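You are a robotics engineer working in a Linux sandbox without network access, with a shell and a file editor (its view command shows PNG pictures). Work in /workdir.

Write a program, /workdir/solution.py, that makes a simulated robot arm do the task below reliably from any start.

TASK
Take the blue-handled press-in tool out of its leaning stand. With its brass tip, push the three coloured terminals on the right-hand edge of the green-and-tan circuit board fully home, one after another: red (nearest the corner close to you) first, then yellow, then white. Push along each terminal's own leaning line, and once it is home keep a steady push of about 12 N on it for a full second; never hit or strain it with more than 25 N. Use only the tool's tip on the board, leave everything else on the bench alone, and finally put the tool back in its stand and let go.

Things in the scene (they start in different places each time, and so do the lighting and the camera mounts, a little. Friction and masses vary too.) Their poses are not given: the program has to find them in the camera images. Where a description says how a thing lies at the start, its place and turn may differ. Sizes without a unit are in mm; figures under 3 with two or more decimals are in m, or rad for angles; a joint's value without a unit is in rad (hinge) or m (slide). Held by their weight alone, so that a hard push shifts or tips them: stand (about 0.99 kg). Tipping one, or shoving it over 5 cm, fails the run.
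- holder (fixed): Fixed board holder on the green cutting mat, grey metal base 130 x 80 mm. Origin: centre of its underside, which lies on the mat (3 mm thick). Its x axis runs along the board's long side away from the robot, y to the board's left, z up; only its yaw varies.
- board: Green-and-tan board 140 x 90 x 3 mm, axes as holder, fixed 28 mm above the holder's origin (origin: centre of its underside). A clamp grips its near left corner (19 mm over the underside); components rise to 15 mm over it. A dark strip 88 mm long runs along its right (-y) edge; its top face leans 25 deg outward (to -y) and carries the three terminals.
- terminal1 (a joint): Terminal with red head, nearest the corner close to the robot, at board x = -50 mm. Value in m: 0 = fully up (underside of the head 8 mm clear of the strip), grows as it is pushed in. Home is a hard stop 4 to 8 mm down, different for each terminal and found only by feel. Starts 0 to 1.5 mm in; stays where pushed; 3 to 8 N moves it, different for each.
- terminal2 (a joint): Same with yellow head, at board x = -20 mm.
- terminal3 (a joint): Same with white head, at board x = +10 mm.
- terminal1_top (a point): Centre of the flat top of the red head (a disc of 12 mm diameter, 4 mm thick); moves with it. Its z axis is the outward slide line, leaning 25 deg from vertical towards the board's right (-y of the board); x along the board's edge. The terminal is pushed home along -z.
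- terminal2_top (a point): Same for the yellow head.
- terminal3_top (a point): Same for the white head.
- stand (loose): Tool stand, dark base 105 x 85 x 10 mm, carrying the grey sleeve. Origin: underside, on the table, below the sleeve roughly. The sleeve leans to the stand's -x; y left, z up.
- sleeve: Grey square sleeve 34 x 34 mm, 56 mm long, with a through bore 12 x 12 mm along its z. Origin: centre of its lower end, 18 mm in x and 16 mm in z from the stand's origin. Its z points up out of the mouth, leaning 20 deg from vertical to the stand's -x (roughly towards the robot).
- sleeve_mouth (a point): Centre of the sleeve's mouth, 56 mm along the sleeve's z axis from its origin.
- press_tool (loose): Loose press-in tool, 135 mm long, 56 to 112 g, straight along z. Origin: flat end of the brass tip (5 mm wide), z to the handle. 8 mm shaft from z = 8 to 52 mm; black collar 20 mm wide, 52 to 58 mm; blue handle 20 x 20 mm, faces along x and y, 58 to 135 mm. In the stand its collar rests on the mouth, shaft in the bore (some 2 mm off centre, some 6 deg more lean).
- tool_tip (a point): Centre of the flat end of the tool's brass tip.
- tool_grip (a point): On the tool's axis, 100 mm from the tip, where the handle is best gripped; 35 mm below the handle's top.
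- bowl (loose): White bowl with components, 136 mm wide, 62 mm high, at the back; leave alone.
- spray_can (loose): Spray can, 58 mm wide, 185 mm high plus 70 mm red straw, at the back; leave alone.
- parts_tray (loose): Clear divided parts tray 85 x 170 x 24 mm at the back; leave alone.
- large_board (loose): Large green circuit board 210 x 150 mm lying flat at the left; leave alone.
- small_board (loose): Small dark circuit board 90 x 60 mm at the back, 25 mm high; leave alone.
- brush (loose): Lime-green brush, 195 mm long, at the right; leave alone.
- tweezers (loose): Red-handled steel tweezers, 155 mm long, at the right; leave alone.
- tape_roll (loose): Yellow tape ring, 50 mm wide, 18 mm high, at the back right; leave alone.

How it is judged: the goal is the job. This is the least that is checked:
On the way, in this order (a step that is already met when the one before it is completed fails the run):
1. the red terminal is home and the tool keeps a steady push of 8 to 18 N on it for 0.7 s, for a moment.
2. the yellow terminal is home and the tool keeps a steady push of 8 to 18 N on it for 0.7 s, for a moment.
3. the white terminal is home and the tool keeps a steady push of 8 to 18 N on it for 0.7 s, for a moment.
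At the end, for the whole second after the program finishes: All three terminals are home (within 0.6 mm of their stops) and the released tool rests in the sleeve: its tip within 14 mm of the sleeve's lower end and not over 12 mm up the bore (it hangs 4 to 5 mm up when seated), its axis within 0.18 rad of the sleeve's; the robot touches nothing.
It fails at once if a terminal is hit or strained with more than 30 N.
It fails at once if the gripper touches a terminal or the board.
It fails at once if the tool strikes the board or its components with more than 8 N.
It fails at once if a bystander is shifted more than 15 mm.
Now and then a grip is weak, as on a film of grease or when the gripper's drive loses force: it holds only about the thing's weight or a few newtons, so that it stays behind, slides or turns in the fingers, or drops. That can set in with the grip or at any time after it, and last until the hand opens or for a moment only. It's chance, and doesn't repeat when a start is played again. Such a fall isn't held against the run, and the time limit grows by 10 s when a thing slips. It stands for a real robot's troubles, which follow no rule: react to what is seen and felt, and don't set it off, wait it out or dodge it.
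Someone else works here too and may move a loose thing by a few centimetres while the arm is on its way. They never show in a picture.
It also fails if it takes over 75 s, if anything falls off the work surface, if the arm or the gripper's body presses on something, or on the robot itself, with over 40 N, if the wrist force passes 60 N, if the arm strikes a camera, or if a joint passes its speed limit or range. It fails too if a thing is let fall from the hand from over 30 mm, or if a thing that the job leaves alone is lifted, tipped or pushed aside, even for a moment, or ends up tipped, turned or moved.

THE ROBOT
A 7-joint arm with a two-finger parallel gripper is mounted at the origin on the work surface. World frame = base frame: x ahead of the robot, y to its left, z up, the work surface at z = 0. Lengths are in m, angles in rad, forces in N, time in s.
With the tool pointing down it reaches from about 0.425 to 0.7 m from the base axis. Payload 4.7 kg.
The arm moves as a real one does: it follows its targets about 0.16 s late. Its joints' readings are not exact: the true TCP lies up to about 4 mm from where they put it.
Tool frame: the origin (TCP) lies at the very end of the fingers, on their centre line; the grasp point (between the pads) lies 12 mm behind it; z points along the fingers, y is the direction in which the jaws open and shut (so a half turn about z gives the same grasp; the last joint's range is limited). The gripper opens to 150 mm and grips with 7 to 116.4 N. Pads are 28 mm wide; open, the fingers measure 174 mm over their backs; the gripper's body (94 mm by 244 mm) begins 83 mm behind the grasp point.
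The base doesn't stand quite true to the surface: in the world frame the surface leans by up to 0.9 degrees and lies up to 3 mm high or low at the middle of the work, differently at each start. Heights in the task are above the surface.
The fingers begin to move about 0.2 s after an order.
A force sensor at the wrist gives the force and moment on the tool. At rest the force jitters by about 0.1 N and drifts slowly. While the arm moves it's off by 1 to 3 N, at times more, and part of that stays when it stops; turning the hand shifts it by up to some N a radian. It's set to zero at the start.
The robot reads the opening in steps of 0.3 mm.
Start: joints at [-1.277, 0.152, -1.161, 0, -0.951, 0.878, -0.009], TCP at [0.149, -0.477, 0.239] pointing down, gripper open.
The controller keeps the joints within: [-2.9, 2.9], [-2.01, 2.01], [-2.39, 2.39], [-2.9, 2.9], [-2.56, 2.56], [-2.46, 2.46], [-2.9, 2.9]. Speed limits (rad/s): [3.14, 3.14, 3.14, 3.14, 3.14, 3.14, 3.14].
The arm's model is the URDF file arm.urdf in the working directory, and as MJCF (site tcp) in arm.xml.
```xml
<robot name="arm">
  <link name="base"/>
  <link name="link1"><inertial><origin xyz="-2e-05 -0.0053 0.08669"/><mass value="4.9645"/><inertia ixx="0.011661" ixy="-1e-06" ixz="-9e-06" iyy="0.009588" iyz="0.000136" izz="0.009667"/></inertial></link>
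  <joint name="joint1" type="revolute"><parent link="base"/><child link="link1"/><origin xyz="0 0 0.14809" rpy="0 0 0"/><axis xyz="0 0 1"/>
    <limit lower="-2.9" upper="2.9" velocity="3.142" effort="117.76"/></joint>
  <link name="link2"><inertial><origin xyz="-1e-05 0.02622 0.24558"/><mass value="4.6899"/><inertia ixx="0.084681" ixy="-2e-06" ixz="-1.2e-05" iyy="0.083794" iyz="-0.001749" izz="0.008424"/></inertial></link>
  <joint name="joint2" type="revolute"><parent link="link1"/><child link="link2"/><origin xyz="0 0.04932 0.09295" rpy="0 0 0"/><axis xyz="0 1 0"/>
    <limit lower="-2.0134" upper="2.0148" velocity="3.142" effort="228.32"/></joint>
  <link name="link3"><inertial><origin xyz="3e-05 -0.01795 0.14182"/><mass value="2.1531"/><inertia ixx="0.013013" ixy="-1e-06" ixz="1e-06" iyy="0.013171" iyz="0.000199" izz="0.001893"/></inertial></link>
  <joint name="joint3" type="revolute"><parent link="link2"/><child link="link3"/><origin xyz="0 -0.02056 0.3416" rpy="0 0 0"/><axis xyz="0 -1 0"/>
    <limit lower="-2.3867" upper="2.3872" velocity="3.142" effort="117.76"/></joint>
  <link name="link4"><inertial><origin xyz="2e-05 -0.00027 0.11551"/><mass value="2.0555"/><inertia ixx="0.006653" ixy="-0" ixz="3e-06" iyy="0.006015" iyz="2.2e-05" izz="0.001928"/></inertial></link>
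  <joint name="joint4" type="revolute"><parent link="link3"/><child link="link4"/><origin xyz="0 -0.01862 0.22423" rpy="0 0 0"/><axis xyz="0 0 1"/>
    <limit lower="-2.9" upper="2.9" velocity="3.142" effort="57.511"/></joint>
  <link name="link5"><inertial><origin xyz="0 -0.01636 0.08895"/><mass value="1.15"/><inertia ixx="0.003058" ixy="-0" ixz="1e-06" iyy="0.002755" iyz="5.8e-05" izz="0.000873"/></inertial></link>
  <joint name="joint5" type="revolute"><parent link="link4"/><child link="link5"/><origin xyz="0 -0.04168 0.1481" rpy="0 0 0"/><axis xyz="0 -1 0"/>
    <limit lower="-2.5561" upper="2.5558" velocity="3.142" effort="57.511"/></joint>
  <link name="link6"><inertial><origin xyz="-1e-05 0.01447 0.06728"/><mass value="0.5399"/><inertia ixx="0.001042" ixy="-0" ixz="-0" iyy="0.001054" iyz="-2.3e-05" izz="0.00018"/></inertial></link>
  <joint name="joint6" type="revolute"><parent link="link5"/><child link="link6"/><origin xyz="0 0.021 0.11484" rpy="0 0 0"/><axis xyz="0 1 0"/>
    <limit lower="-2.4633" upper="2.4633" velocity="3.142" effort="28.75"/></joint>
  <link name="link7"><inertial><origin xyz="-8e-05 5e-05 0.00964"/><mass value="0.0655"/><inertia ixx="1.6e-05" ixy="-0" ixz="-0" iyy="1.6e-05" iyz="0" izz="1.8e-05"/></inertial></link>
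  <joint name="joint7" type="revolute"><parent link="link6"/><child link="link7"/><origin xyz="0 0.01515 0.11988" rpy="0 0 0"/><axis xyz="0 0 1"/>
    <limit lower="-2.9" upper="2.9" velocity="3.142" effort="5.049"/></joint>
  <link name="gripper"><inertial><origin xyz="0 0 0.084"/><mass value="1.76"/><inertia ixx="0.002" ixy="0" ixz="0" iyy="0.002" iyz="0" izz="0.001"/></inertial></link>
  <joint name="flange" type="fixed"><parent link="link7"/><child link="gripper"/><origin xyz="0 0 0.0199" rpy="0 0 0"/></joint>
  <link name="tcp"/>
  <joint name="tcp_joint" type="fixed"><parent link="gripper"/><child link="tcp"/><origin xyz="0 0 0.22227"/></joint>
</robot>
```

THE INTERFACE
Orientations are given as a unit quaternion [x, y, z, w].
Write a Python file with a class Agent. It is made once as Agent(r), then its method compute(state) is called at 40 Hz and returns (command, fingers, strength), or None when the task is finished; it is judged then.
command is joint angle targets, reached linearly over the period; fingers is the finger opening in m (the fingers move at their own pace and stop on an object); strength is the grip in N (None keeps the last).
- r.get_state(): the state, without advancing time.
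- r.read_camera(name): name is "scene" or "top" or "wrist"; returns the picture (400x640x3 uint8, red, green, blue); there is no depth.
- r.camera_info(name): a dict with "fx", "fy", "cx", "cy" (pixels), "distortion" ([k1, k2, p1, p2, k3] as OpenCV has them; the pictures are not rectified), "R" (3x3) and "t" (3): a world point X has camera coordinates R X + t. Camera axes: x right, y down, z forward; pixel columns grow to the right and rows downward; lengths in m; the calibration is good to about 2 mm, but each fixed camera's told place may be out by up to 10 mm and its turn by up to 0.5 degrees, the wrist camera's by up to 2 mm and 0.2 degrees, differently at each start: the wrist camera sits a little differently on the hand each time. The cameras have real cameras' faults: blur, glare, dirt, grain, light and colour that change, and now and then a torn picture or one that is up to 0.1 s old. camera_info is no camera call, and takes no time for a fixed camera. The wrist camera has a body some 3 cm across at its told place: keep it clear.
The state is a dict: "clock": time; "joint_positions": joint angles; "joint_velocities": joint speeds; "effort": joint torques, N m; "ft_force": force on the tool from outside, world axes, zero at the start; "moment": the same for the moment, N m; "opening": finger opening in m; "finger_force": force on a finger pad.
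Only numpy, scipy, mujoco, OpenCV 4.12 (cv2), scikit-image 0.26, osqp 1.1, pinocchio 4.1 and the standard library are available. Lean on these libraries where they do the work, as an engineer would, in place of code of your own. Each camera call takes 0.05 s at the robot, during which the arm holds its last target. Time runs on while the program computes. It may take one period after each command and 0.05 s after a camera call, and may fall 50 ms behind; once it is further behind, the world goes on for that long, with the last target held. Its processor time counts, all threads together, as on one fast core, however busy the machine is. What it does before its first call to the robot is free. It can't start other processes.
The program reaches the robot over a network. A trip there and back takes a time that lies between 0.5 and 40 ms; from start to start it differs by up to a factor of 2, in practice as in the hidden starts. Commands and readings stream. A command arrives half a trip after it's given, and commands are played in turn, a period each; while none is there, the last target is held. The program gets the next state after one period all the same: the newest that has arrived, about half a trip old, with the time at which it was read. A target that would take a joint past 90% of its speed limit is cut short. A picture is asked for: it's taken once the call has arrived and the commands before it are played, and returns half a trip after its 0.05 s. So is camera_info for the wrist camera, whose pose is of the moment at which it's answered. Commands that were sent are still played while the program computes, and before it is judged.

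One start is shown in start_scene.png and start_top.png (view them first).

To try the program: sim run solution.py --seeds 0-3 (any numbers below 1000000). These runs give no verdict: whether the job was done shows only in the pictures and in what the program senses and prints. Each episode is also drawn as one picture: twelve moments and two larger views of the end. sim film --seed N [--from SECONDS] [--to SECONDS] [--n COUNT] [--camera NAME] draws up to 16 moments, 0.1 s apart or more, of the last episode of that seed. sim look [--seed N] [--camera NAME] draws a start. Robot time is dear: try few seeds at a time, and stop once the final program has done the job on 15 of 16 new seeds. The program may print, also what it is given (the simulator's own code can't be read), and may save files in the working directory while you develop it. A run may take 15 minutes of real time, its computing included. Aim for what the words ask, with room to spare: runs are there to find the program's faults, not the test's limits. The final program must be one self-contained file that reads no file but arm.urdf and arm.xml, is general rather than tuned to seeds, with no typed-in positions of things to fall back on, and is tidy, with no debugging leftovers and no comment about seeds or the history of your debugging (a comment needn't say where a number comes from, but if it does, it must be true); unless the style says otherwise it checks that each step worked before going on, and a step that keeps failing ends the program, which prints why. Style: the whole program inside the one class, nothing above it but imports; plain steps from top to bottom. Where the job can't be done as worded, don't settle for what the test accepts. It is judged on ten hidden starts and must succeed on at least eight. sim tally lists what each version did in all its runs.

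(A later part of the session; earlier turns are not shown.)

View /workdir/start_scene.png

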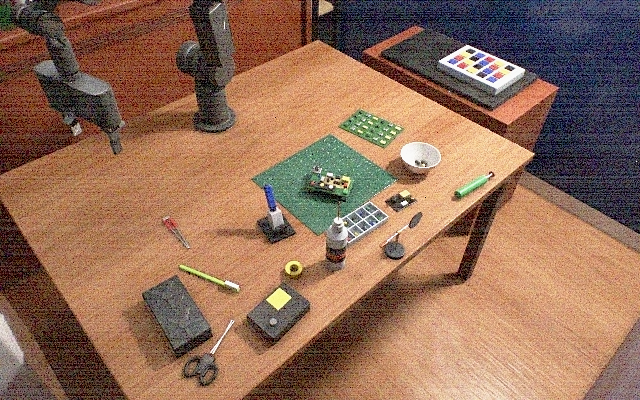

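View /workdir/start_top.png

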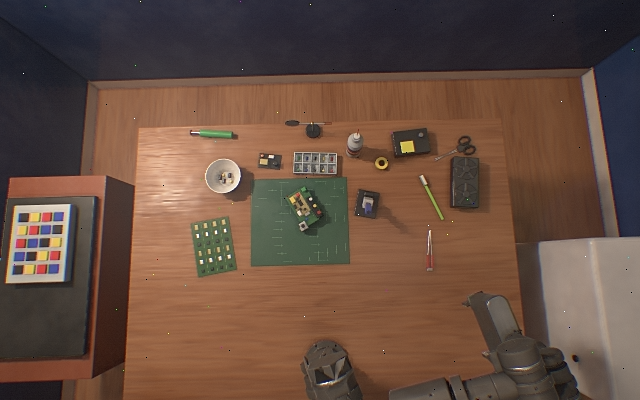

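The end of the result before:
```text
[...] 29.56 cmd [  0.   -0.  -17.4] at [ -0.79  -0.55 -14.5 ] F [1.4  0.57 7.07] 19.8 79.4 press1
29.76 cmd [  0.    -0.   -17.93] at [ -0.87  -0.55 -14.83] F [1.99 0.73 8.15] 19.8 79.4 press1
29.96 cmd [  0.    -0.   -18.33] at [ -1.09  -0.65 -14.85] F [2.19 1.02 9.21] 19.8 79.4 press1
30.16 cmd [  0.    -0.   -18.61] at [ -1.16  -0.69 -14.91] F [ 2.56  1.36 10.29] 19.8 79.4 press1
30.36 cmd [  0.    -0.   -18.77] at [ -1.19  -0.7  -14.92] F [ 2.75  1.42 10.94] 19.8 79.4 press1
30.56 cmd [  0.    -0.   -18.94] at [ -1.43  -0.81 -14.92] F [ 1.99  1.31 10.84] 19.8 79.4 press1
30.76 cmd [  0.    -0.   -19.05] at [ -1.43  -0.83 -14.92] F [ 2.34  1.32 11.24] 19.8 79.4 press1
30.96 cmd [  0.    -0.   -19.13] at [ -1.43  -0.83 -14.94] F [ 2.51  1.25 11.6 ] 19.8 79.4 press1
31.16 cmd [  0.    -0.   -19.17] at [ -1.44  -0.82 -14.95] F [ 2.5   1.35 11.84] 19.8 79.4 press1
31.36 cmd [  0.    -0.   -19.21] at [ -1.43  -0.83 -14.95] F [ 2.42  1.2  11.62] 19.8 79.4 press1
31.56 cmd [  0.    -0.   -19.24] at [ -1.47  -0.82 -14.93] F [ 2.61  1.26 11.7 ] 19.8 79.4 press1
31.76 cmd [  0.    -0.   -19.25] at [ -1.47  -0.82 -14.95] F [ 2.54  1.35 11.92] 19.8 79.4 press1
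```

```bash
cd /workdir; cat > dev/t4.py <<'E'
import pickle,cv2,numpy as np
rows=[]
for f in ('91113','08813'):
    log,pics=pickle.load(open(f'dev/run_{f}.pkl','rb'))
    for i in (6,9,11,15):
        im=cv2.GaussianBlur(pics[i]['im'][80:165,280:355].astype('f'),(0,0),.7); r,g,b=cv2.split(im)
        fs=[(r+g-2*b)/(r+g+b)*400+20,(g-b)/(g+b)*600+30,np.minimum(r,g)-b+80,(np.minimum(r,g)-b)/(r+g+b)*1000+50]
        rows.append(np.vstack([im]+[np.dstack([x]*3) for x in fs]))
cv2.imwrite('z.png',cv2.resize(np.clip(np.hstack(rows),0,255).astype('u1')[...,::-1],None,fx=3,fy=3,interpolation=cv2.INTER_CUBIC))
E
python dev/t4.py
```

View /workdir/z.png

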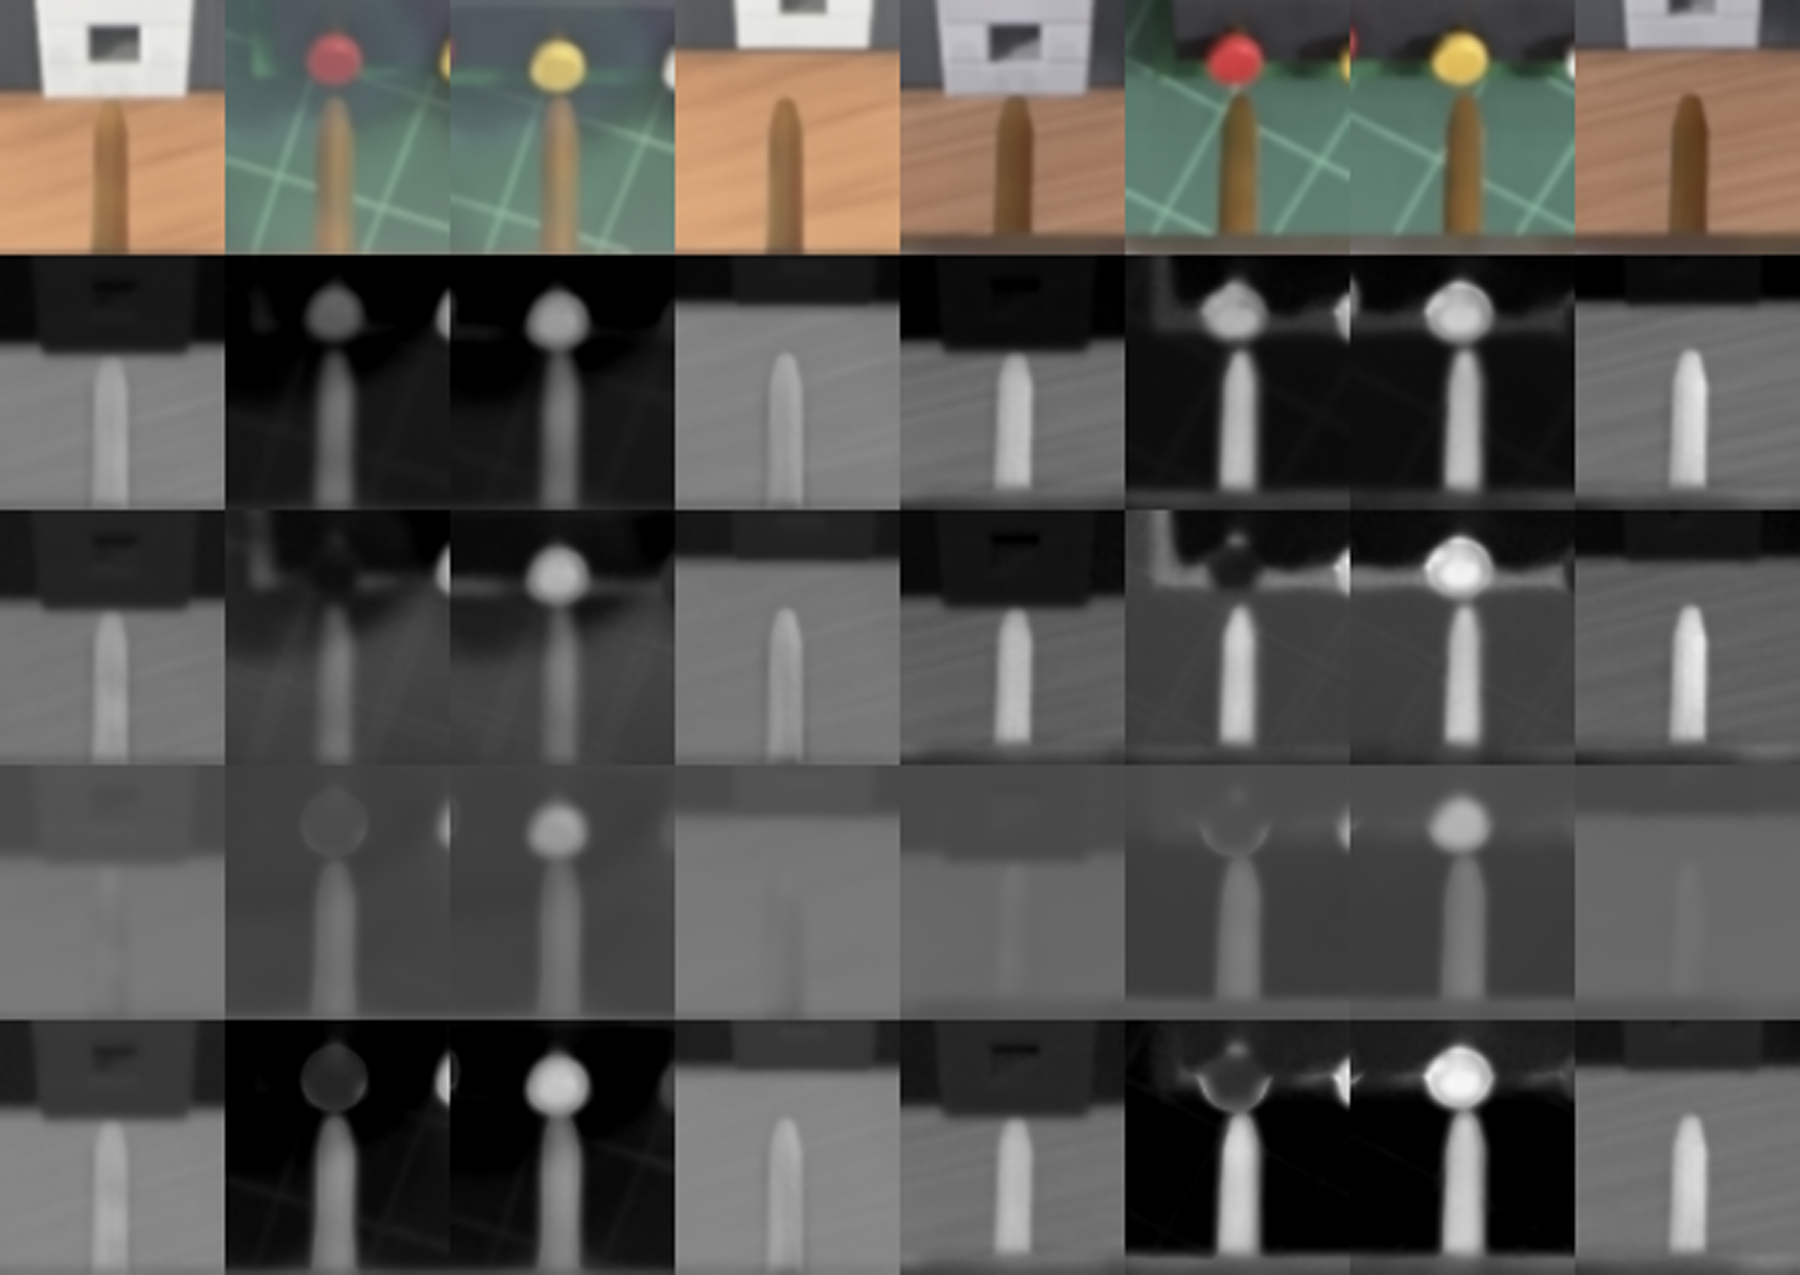

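```bash
cd /workdir; cat > dev/job3.py <<'E'
    def job(self):
        self.grip=100
        self.held=None; self.row=None; self.pressed=0
        top=self.look("top")
        h,sc=self.spot_handle(top,0.11); self.board=self.spot_board(top); print(h,sc,self.board)
        yield from self.find_stand(h)
        for _ in range(3):
            if (yield from self.take_tool()):
                yield from self.press_terminals()
                if self.state['opening']<.01: print('dropped'); break
                yield from self.return_tool()
                if self.pressed==3: return
        yield from self.move(self.up(.1)@self.hand()); self.look(); self.look('scene')

    def steady_look(self):
        yield from self.wait(0.3)
        return self.look()

    def carry(self, tool, seconds=0):
        yield from self.move(tool @ np.linalg.inv(self.held), seconds)

    def tool_outline(self, view):
        tool = self.stand @ self.seated if self.held is None else view.hand @ self.held
        return [self.place(tool, self.box(0.024, 0.024, 0.052, 0.137))] + ([] if self.held is None else [self.place(tool, self.cylinder(0.009, 0, 0.052))])

    def find_stand(self, h):
        self.tag='find'
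        for _ in range(3):
            over=self.pose((*h[:2],0.2),(0,0,np.arctan2(h[1],h[0])/2))@self.pose((-0.05,0,0),(0,np.pi+0.15,0))
            yield from self.swing(over@self.pose((0,-.09,0))); v1=yield from self.steady_look()
            yield from self.move(over@self.pose((0,.09,0))); v2=yield from self.steady_look()
            self.stand=self.spot_stand(v2,h)
            self.stand,q=self.fit([v1,v2],[self.sleeve_part,self.base_part],self.stand,[.01]*3+[.003,.003,.1],self.tool_outline)
            print('stand',self.stand[:3,3],np.arctan2(self.stand[1,0],self.stand[0,0]),q)
            if q>.7: return
            h=(self.stand@self.seated@self.up(.1))[:3,3]

    def recheck_stand(self, view):
        before=self.stand
        rough=self.spot_stand(view,before[:3,3]); rough[2,3]=before[2,3]
        for self.stand in (before,rough):
            self.stand,q=self.fit([view],[self.sleeve_part,self.base_part],self.stand,[.01,.01,0,0,0,.1],self.tool_outline)
            print('  %.1f recheck'%self.state['clock'],round(q,2),np.concatenate(self.gap(before,self.stand))*1e3)
            if q>.7: break
        else: self.stand=before
        return np.linalg.norm(self.gap(before,self.stand)[0])

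    def sight_tip(self, view):
        from scipy import ndimage
        brass=cv2.blur(self.shade(view.rgb[:152,290:346],'brass'),(3,1))
        ridge=brass[:,10:-10]-np.maximum(brass[:,:-20],brass[:,20:])
        strength=cv2.blur(ridge,(5,15)); row,col=np.unravel_index(strength.argmax(),strength.shape)
        runs,n=ndimage.label(ridge>12,[[0,1,0]]*3)
        if not n: return None
        length=np.bincount(runs.ravel()); length[0]=0
        rows,cols=np.nonzero(length[runs]>0.7*length.max())
        col=np.average(cols,weights=ridge[rows,cols])
        line=brass[:,round(col)+10]
        first=max(rows.min()-4,1)
        rise=np.maximum(np.gradient(line)[first:first+10],0)**2
        pixel=np.array([col+300,first+np.average(np.arange(len(rise)),weights=rise+1e-9)])
        print('  %.1f tip'%self.state['clock'],pixel,length.max(),rows.min(),'%.0f'%np.median(ridge[rows,cols]),'exp',self.project(view,self.place(view.hand@self.held,np.array([.002,0,0]))),'%.1f %.1f'%(self.state['opening']*1e3,self.state['finger_force']))
        return pixel if length.max()>=8 else None

    def check_grip(self, view, spread):
        pixel=self.sight_tip(view)
        if pixel is None: return np.inf
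        def held(x): return self.held@self.up(.1)@self.pose(x[:3]*spread[:3],(0,x[3]*spread[3],0))@self.up(-.1)
        def miss(x): return self.project(view,self.place(view.hand@held(x),np.array([.002,0,0])))-pixel
        m=abs(miss(np.zeros(4))[1])
        self.held=held(least_squares(lambda x:np.r_[miss(x)/.5,x],np.zeros(4)).x)
        return m

    def take_tool(self):
        self.tag='take'; self.held=None; self.opening=.06
        inv=np.linalg.inv
        for _ in range(4):
            yield from self.move(self.stand@self.seated@self.pose((.02,0,.065))@inv(self.slant))
            if self.recheck_stand((yield from self.steady_look()))>.004: continue
            yield from self.move(self.stand@self.seated@inv(self.slant),.8)
            if self.recheck_stand((yield from self.steady_look()))<.003: break
        self.tag='close'; self.opening=0; yield from self.wait(.7)
        self.held=inv(self.hand())@self.stand@self.seated
        self.held[:3,:3]=self.slant[:3,:3]
        self.tag='out'
        yield from self.carry(self.stand@self.sleeve@self.up(.07),1.2)
        yield from self.carry(self.stand@self.pose((.01,0,.055))@self.sleeve@self.up(.056))
        v=yield from self.steady_look()
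        if self.state['opening']<.015: print('stayed behind'); return False
        self.check_grip(v,np.array([.001,.002,.001,.02]))
        return True

    def press_terminals(self):
        self.tag='carry'
        head=self.cylinder(.012,-.004,0)
        heads=[(head+(0,y,0),'warm') for y in (.03,0,-.03)]
        if self.row is None:
            board=self.board
            row=self.pose((*board[:2],.05),(0,0,np.arctan2(board[1],board[0])+np.pi/2))@self.pose((-.04,.02,0),(0,-np.radians(25),0))
            yield from self.carry(self.up(.07)@row@self.pose((-.01,-.07,0))); v1=yield from self.steady_look()
            self.sight_tip(v1)
            row,sc=self.spot_row(v1,board)
            row,q=self.fit([v1],heads,row,[.005]*3+[.02,0,.05],reaches=(5,3,3)); print('row',sc,row[:3,3],q)
            yield from self.carry(self.up(.04)@row@self.pose((0,.09,0))); v2=yield from self.steady_look()
            self.sight_tip(v2)
            self.row,q=self.fit([v1,v2],heads,row,[.005]*3+[.02,0,.05],reaches=(5,3,3)); print('row',self.row[:3,3],q)
            self.terms=[self.fit([v1,v2],[(head,'warm')],self.row@self.pose((0,y,0)),[0,0,.001,0,0,0],reaches=(3,))[0] for y in (.03,0,-.03)]
        while self.pressed<3:
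            t=self.terms[self.pressed]; self.tag='hover'
            yield from self.carry(t@self.up(.018)); v=yield from self.steady_look()
            if self.check_grip(v,np.array([.001,.002,.005,.02]))>3: print('slipped'); break
            t2,q=self.fit([v],[(head,'warm')],t,[.002,.002,0,0,0,0],self.tool_outline,reaches=(4,3)); print('head',q,self.place(np.linalg.inv(t),t2[:3,3])*1e3)
            self.tag=f'press{self.pressed}'
            ok=yield from self.press(t2)
            self.tag='back'
            yield from self.carry(self.hand_at(self.q)@self.held@self.up(.03))
            if not ok:
                print('press failed'); self.check_grip((yield from self.steady_look()),np.array([.001,.002,.005,.02])); break
            self.pressed+=1
        yield from self.move(self.up(.06)@self.hand_at(self.q))

    def rest_force(self):
        f=[]
        for i in range(6):
            f.append(self.state['ft_force']); yield
        return np.mean(f,0)

    def press(self, line):
        inv=np.linalg.inv
        f0=yield from self.rest_force()
        aim=self.place(inv(line),(self.hand_at(self.q)@self.held)[:3,3]); aim[:2]=0; n=0; touch=None; t0=self.state['clock']; worst=0
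        while n<52:
            tip=self.place(inv(line),(self.hand()@self.held)[:3,3])
            f=(self.state['ft_force']-f0)@line[:3,2]
            if touch is None and f>1.8 and tip[2]<.005: touch=tip[2]
            if tip[2]<-.011 or self.state['clock']-t0>10: return False
            speed=np.clip((12-f)*.001,-.008,.008)
            if touch is None: speed+=np.clip(4*(aim[2]-.003),0,.02)*(f<3)
            else:
                worst=max(worst,np.linalg.norm(tip[:2]))
                aim[:2]-=3*self.PERIOD*tip[:2]
                speed/=1+(np.linalg.norm(tip[:2])/.0015)**2
            aim[2]-=speed*self.PERIOD
            n=n+1 if abs(f-12)<1.5 else 0
            self.q=self.joints_for(line@self.pose(aim)@inv(self.held),self.q); yield
        print('pressed touch %.1f home %.1f worst %.1f t %.1f'%(touch*1e3,tip[2]*1e3,worst*1e3,self.state['clock']-t0))
        self.look()
        return True

    def return_tool(self):
        inv=np.linalg.inv
        self.tag='return'
        yield from self.carry(self.stand@self.pose((.01,0,.055))@self.sleeve@self.up(.056))
        v=yield from self.steady_look(); self.check_grip(v,np.array([.001,.002,.005,.02])); self.recheck_stand(v)
        yield from self.carry(self.stand@self.sleeve@self.up(.066))
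        v=yield from self.steady_look(); self.check_grip(v,np.array([.001,.002,.005,.02])); self.recheck_stand(v)
        f0=yield from self.rest_force(); line=self.stand@self.sleeve; aim=np.array([0,0,.066]); self.tag='in'; worst=0
        while aim[2]>-.003:
            tip=self.place(inv(line),(self.hand()@self.held)[:3,3])
            f=(self.state['ft_force']-f0)@line[:3,:3]; worst=max(worst,np.linalg.norm(f[:2]))
            if f[2]>2.5: break
            aim[2]-=self.PERIOD*(.04 if .012<aim[2]<.046 else .015)
            self.q=self.joints_for(line@self.pose(aim)@inv(self.held),self.q); yield
        print('depth',tip*1e3,worst)
        self.tag='release'; self.opening=.06; yield from self.wait(.6)
        self.held=None
        yield from self.move(self.stand@self.seated@self.pose((.02,0,.065))@inv(self.slant)); v=yield from self.steady_look()
        T,q=self.fit([v],[self.handle_part],self.stand@self.seated,[.001,.001,.003,.03,.01,.1]); print('seated',q,np.concatenate(self.gap(self.seated,inv(self.stand)@T))*1e3)
E
sed -i 's/"pale": b, "warm": r}/"pale": b, "warm": r, "brass": 1000 * (np.minimum(r, g) - b) \/ (r + g + b + 30)}/' dev/core.py
cat dev/core.py dev/job3.py dev/hook.py > dev/p3.py; sim run dev/p3.py --seeds 4-7
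```

```text
seed 4: stopped at 57.63 s: the program stopped with an error, or used up its computing time (57.63 s, 1.0 s of it while the program computed)
  peaks (forces smoothed over 0.04 s; joint_speed as a share of its limit): {'wrist_N': 15.6, 'joint_speed': 0.47}
  printed:
    Traceback (most recent call last):
      File "/workdir/dev/p3.py", line 426, in compute
        pickle.dump((self.LOG,self.PICS),open(f'dev/run_{self.ID}.pkl','wb')); print('saved',self.ID)
        ~~~~~~~~~~~^^^^^^^^^^^^^^^^^^^^^^^^^^^^^^^^^^^^^^^^^^^^^^^^^^^^^^^^^^
    OSError: [Errno 27] File too large
    [ 0.47  -0.244  0.11 ] 0.07456645 [0.59  0.038 0.035]
    stand [ 0.5006 -0.2514 -0.0019] -0.2263944130035025 0.9457627118644067
      4.7 recheck 0.74 [ 0.0304  0.9464  0.0023  0.0064 -0.0044  1.7385]
      6.0 recheck 0.62 [-1.8508 -0.8367  0.0047 -0.0096  0.0066 -2.5924]
      6.0 recheck 0.62 [-1.8065 -0.8694  0.     -2.5536 -3.6819 -2.196 ]
      9.1 tip [316.8162 113.4207] 39 113 127 exp [316.4352 112.2412] 19.5 99.8
      11.2 tip [316.7279 112.189 ] 42 110 158 exp [316.7864 113.3718] 19.5 99.8
    row 130.61714 [ 0.5596 -0.0191  0.0542] 1.0
      12.8 tip [316.936  112.5715] 42 110 103 exp [316.7942 113.3694] 19.5 99.8
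    row [ 0.5588 -0.0189  0.0514] 0.6097560975609756
      13.9 tip [316.8619 112.3413] 42 110 169 exp [316.8012 113.3849] 19.5 99.8
    head 0.9473684210526315 [ 0.1889 -0.0405  0.    ]
    pressed touch -2.3 home -8.0 worst 2.8 t 4.3
      19.9 tip [316.9192  76.4508] 42 72 164 exp [316.8661 112.3233] 19.5 99.8
    slipped
      22.8 tip [316.8707 113.3405] 40 112 123 exp [316.9303  76.7331] 19.5 99.8
      22.8 recheck 0.8 [-1.6741 -0.8227  0.0041 -0.0165  0.0114 -4.4753]
      24.0 tip [316.883 113.412] 42 110 118 exp [316.8553 113.1185] 19.5 99.8
      24.0 recheck 0.65 [ 0.0269  0.1012  0.0002 -0.0005  0.0004 -0.1407]
      24.0 recheck 0.67 [ 0.0403  0.0552  0.     -2.5467 -3.6867  1.56  ]
    depth [-0.7478  0.0942  3.5434] 1.1135190157772459
    seated 1.0 [ -2.1308   0.2107   3.0977   6.3605  -4.3477 -23.6815]
      29.4 recheck 0.75 [ 0.1745  0.0503 -0.0005  0.0033 -0.0023  0.888 ]
      30.8 recheck 0.59 [-0.3481 -0.0202  0.0012  0.0044 -0.003   1.1899]
      30.8 recheck 0.59 [-0.276  -0.0491  0.     -2.5471 -3.6864  1.3362]
      33.8 tip [315.8223 112.091 ] 41 111 125 exp [316.504  112.2167] 19.5 100.0
      36.0 tip [315.9111 111.0937] 43 109 173 exp [315.8605 112.0846] 19.5 100.0
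    head 0.9736842105263158 [-0.1294  0.0786 -0.    ]
    pressed touch -2.1 home -6.1 worst 4.4 t 5.9
      43.7 tip [315.8942 110.7704] 44 108 176 exp [315.8715 111.0892] 19.5 100.0
    head 1.0 [ 0.8331 -0.1773 -0.    ]
    pressed touch -2.4 home -8.5 worst 0.7 t 4.2
      51.6 tip [315.8278 112.266 ] 40 112 129 exp [315.9195 110.8075] 19.5 100.0
      51.6 recheck 0.65 [-0.3965  0.0258  0.0015 -0.0048  0.0033 -1.3137]
      51.6 recheck 0.65 [-0.3016 -0.0661  0.     -2.5503 -3.6842 -0.3725]
      52.7 tip [315.8778 111.4574] 44 108 117 exp [315.8087 112.2201] 19.5 100.0
      52.7 recheck 0.68 [-0.4132  0.103   0.0018  0.0024 -0.0017  0.6562]
      52.7 recheck 0.69 [-0.4597  0.0506  0.     -2.5481 -3.6857  0.8208]
    depth [-0.7867  0.0998  3.6346] 1.0435556049183958
    seated 1.0 [ -2.4446   0.1255   3.6696   6.2243  -4.5997 -19.7399]
seed 5: stopped at 55.85 s: the program stopped with an error, or used up its computing time (55.85 s, 1.33 s of it while the program computed)
  peaks (forces smoothed over 0.04 s; joint_speed as a share of its limit): {'wrist_N': 14.94, 'joint_speed': 0.48}
  printed:
    Traceback (most recent call last):
      File "/workdir/dev/p3.py", line 426, in compute
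        pickle.dump((self.LOG,self.PICS),open(f'dev/run_{self.ID}.pkl','wb')); print('saved',self.ID)
        ~~~~~~~~~~~^^^^^^^^^^^^^^^^^^^^^^^^^^^^^^^^^^^^^^^^^^^^^^^^^^^^^^^^^^
    OSError: [Errno 27] File too large
    [ 0.376 -0.214  0.11 ] 0.1555792 [0.606 0.23  0.035]
    stand [ 0.4035 -0.2215 -0.0079] -0.31991138128917573 0.9831649831649831
      4.6 recheck 0.86 [-0.3925 -0.1358 -0.0001  0.0001 -0.0002  0.0449]
      6.0 recheck 0.84 [-1.0655  0.5832  0.0041  0.0043 -0.0148  3.2594]
      9.0 tip [317.1753 109.2445] 44 108 97 exp [315.3928 113.846 ] 19.5 100.0
      11.3 tip [317.0782 106.231 ] 48 104 77 exp [317.1319 109.4014] 19.5 100.0
    row 89.055046 [0.5595 0.175  0.0502] 0.9811320754716981
      13.1 tip [316.9843 106.9316] 48 104 123 exp [317.1391 109.4079] 19.5 100.0
    row [0.5587 0.1738 0.0472] 0.9811320754716981
      14.2 tip [317.2543 104.0447] 52 100 124 exp [317.1256 109.3894] 19.5 100.0
    slipped
      17.2 tip [317.1916 107.7404] 45 107 95 exp [317.2418 104.0944] 19.5 100.0
      17.2 recheck 0.86 [ 1.8561  0.5161 -0.0001  0.0063 -0.0217  4.7649]
      18.3 tip [317.1441 108.2987] 46 106 87 exp [317.2166 107.6943] 19.5 100.0
      18.3 recheck 0.88 [-0.7489 -1.5827 -0.0062 -0.0111  0.0383 -8.4065]
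    depth [-0.2767  0.0199  4.6719] 2.1092722327625166
    seated 0.9512195121951219 [ 0.8607  0.2842 -1.7944  7.1384  0.096  11.3019]
      23.6 recheck 0.89 [-0.8884  0.4447  0.0032 -0.0001  0.0002 -0.0464]
      24.9 recheck 0.85 [-0.3627  0.1164  0.001   0.0037 -0.0127  2.7973]
      27.9 tip [317.2246 111.017 ] 41 111 94 exp [316.3699 112.7449] 19.5 100.0
      30.2 tip [317.3008 102.3054] 51 101 129 exp [317.1979 111.0589] 19.5 100.0
    slipped
      33.1 tip [317.1974 110.7407] 42 110 92 exp [317.3463 102.374 ] 19.5 100.0
      33.1 recheck 0.87 [ 1.9441  1.159   0.0027  0.0055 -0.019   4.1849]
      34.3 tip [317.1709 111.5535] 42 110 76 exp [317.1797 110.7046] 19.5 100.0
      34.3 recheck 0.86 [-0.6887 -1.7289 -0.007  -0.0097  0.0335 -7.3662]
    depth [-0.4489  0.0613 10.1923] 4.307780356189235
    seated 0.9736842105263158 [ -0.193    0.3019  -0.0667  27.124   -1.3105 -35.2079]
      39.2 recheck 0.88 [-2.0218  0.8294  0.0064  0.0024 -0.0084  1.8514]
      40.5 recheck 0.85 [-0.3014  0.1435  0.001   0.     -0.0001  0.0307]
      43.5 tip [316.6449 111.3287] 41 111 87 exp [316.4613 112.6586] 19.5 99.8
      45.8 tip [316.6784 105.1344] 50 102 134 exp [316.6231 111.3846] 19.5 99.8
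    slipped
      48.8 tip [316.6046 111.4035] 41 111 88 exp [316.6779 105.1875] 19.5 99.8
      48.8 recheck 0.88 [ 1.7811  1.2662  0.0034  0.0078 -0.027   5.9354]
      49.9 tip [316.5486 111.6878] 43 109 82 exp [316.6173 111.3905] 19.5 99.8
      49.9 recheck 0.87 [-0.7028 -1.8723 -0.0076 -0.0105  0.0364 -7.9964]
    depth [-0.2113  0.0148  4.1885] 0.7185824437369912
    seated 0.926829268292683 [ 0.6416  0.2442 -1.3682  9.1178  0.0971  4.213 ]
seed 6: ran (43.72 s, 0.88 s of it while the program computed)
  peaks (forces smoothed over 0.04 s; joint_speed as a share of its limit): {'wrist_N': 14.31, 'joint_speed': 0.44}
  printed:
    [ 0.582 -0.22   0.11 ] 0.06544608 [0.496 0.18  0.035]
    stand [ 0.6086 -0.2194 -0.0011] -0.12047205789527127 0.98
      4.8 recheck 0.82 [ 2.3648 -0.8971 -0.0118  0.0095 -0.007   2.4332]
      6.1 recheck 0.65 [-2.6504  0.2486  0.011   0.0124 -0.0091  3.1841]
      6.1 recheck 0.64 [-2.5597  0.2282  0.     -2.8527 -3.9026  3.9828]
      9.2 tip [317.383  114.0871] 37 114 38 exp [316.4509 112.1388] 19.5 100.0
      11.4 tip [316.7742 113.4399] 40 112 114 exp [317.3661 114.0632] 19.5 100.0
    row 107.96904 [0.4817 0.1223 0.0552] 0.9705882352941176
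      13.1 tip [316.6933 113.1587] 41 111 112 exp [317.3916 114.0508] 19.5 100.0
    row [0.4815 0.1217 0.0538] 0.9807692307692307
      14.2 tip [316.7524 113.6343] 40 112 109 exp [317.3819 114.0156] 19.5 100.0
    head 1.0 [ 0.5912  1.1266 -0.    ]
    pressed touch -0.0 home -6.4 worst 2.8 t 5.3
      21.2 tip [316.8621 113.3463] 41 111 113 exp [316.7878 113.6786] 19.5 100.0
    head 1.0 [ 0.1634 -0.0173  0.    ]
    pressed touch -0.4 home -4.0 worst 4.5 t 4.7
      27.7 tip [316.7919 113.2858] 40 112 115 exp [316.8328 113.3252] 19.5 100.0
    head 1.0 [-0.3751  0.5652  0.    ]
    pressed touch -0.4 home -6.7 worst 1.3 t 4.8
      36.2 tip [317.1177 115.8468] 36 115 50 exp [316.7609 113.2896] 19.5 100.0
      36.2 recheck 0.74 [-2.5674  1.954   0.0156  0.0097 -0.0071  2.4804]
      37.4 tip [316.9988 114.0735] 40 112 63 exp [317.1479 115.8187] 19.5 100.0
      37.4 recheck 0.76 [ 0.0957 -1.6806 -0.0052 -0.0093  0.0068 -2.3805]
    depth [-0.2579  0.054   3.5709] 2.4345893179613154
    seated 1.0 [-2.914   0.0551  4.5942  6.3813 -4.8885 -5.3048]
    saved 69899
seed 7: stopped at 65.29 s: the program stopped with an error, or used up its computing time (65.29 s, 1.22 s of it while the program computed)
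  peaks (forces smoothed over 0.04 s; joint_speed as a share of its limit): {'wrist_N': 13.96, 'joint_speed': 0.41}
  printed:
    Traceback (most recent call last):
      File "/workdir/dev/p3.py", line 426, in compute
        pickle.dump((self.LOG,self.PICS),open(f'dev/run_{self.ID}.pkl','wb')); print('saved',self.ID)
        ~~~~~~~~~~~^^^^^^^^^^^^^^^^^^^^^^^^^^^^^^^^^^^^^^^^^^^^^^^^^^^^^^^^^^
    OSError: [Errno 27] File too large
    [ 0.482 -0.286  0.11 ] 0.1591462 [0.508 0.148 0.035]
    stand [ 0.5041 -0.2776 -0.0063] 0.21868626753655607 0.8764367816091954
      4.7 recheck 0.86 [-0.6464 -0.7055 -0.0037  0.0258 -0.0687  8.5782]
      6.1 recheck 0.86 [-0.3873  0.6085  0.006   0.0007 -0.0019  0.2341]
      9.1 tip [315.3228 110.7091] 34 112 36 exp [315.4496 112.5494] 19.5 100.0
      11.2 tip [315.3382 111.4893] 43 109 169 exp [315.2963 110.7739] 19.5 100.0
    row 113.36728 [0.5005 0.0838 0.0522] 1.0
      12.7 tip [315.3369 111.0486] 44 108 158 exp [315.3072 110.7749] 19.5 100.0
    row [0.5006 0.085  0.0541] 0.8115942028985508
      13.8 tip [315.4815 112.0922] 43 109 170 exp [315.3327 110.8481] 19.5 100.0
    head 0.9473684210526315 [-0.6001  1.0746  0.    ]
    pressed touch -1.7 home -7.7 worst 1.3 t 7.3
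      22.8 tip [315.5812  58.7317] 45 59 127 exp [315.4938 112.0125] 19.5 100.0
    slipped
      25.7 tip [315.4904 111.5312] 40 111 32 exp [315.5361  59.1477] 19.5 100.0
      25.7 recheck 0.99 [ 1.7033  2.5973  0.0157  0.0022 -0.006   0.7426]
      27.0 tip [315.3889 111.2402] 43 109 37 exp [315.4896 111.2064] 19.5 100.0
      27.0 recheck 0.88 [-1.5876 -2.4892 -0.0152 -0.0053  0.014  -1.7488]
    depth [-0.2776  0.0879  3.5387] 1.646960776166253
    seated 0.975609756097561 [ 0.8967  0.0033 -1.9666 10.8391  0.02   -7.0849]
      32.4 recheck 0.87 [ 0.2705 -0.0287 -0.001   0.0016 -0.0042  0.5294]
      33.8 recheck 0.85 [-0.1872 -0.0683  0.      0.0007 -0.002   0.2489]
      36.8 tip [315.5281 110.8889] 37 112 37 exp [316.4895 112.4989] 19.5 99.9
      39.0 tip [315.8464  59.2292] 43 63 142 exp [315.5552 110.9525] 19.5 99.9
    slipped
      41.9 tip [315.5335 111.7115] 40 112 33 exp [315.8341  59.6232] 19.5 99.9
      41.9 recheck 1.0 [ 1.414   3.1952  0.0214  0.0017 -0.0046  0.5695]
      43.2 tip [315.4482 111.2084] 43 109 37 exp [315.5483 111.3828] 19.5 99.9
      43.2 recheck 0.88 [-1.4204 -2.8802 -0.0188 -0.0068  0.0182 -2.2743]
    depth [-0.1901  0.027   3.3963] 1.1436534753758987
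    seated 0.975609756097561 [  0.8328   0.0438  -1.8831  13.2055  -0.139  -12.7934]
      48.6 recheck 0.87 [-0.2858 -0.0938  0.0001 -0.0024  0.0065 -0.8067]
      49.9 recheck 0.84 [ 0.1306 -0.0283 -0.0006  0.0069 -0.0183  2.2898]
      52.9 tip [315.922  110.6384] 39 112 36 exp [316.5515 112.0804] 19.5 99.9
      55.2 tip [315.9091  59.2491] 44 63 147 exp [315.9276 110.6918] 19.5 99.9
    slipped
      58.1 tip [315.517  111.2737] 41 111 32 exp [315.9064  59.602 ] 19.5 99.9
      58.1 recheck 1.0 [ 1.379   2.9274  0.0193 -0.0037  0.0098 -1.228 ]
      59.3 tip [315.5291 111.0278] 43 109 37 exp [315.5217 110.9752] 19.5 99.9
      59.3 recheck 0.88 [-1.4084 -2.645  -0.017  -0.0043  0.0115 -1.4326]
    depth [-0.2496  0.0664  3.4859] 0.9927136372125546
    seated 0.926829268292683 [ 0.8557  0.0249 -1.8982  6.4526 -0.0333  2.4019]
seed 4 drawn, picture: /workdir/pics/film_11_4.png
seed 5 drawn, picture: /workdir/pics/film_11_5.png
seed 6 drawn, picture: /workdir/pics/film_11_6.png
seed 7 drawn, picture: /workdir/pics/film_11_7.png
4 run
```

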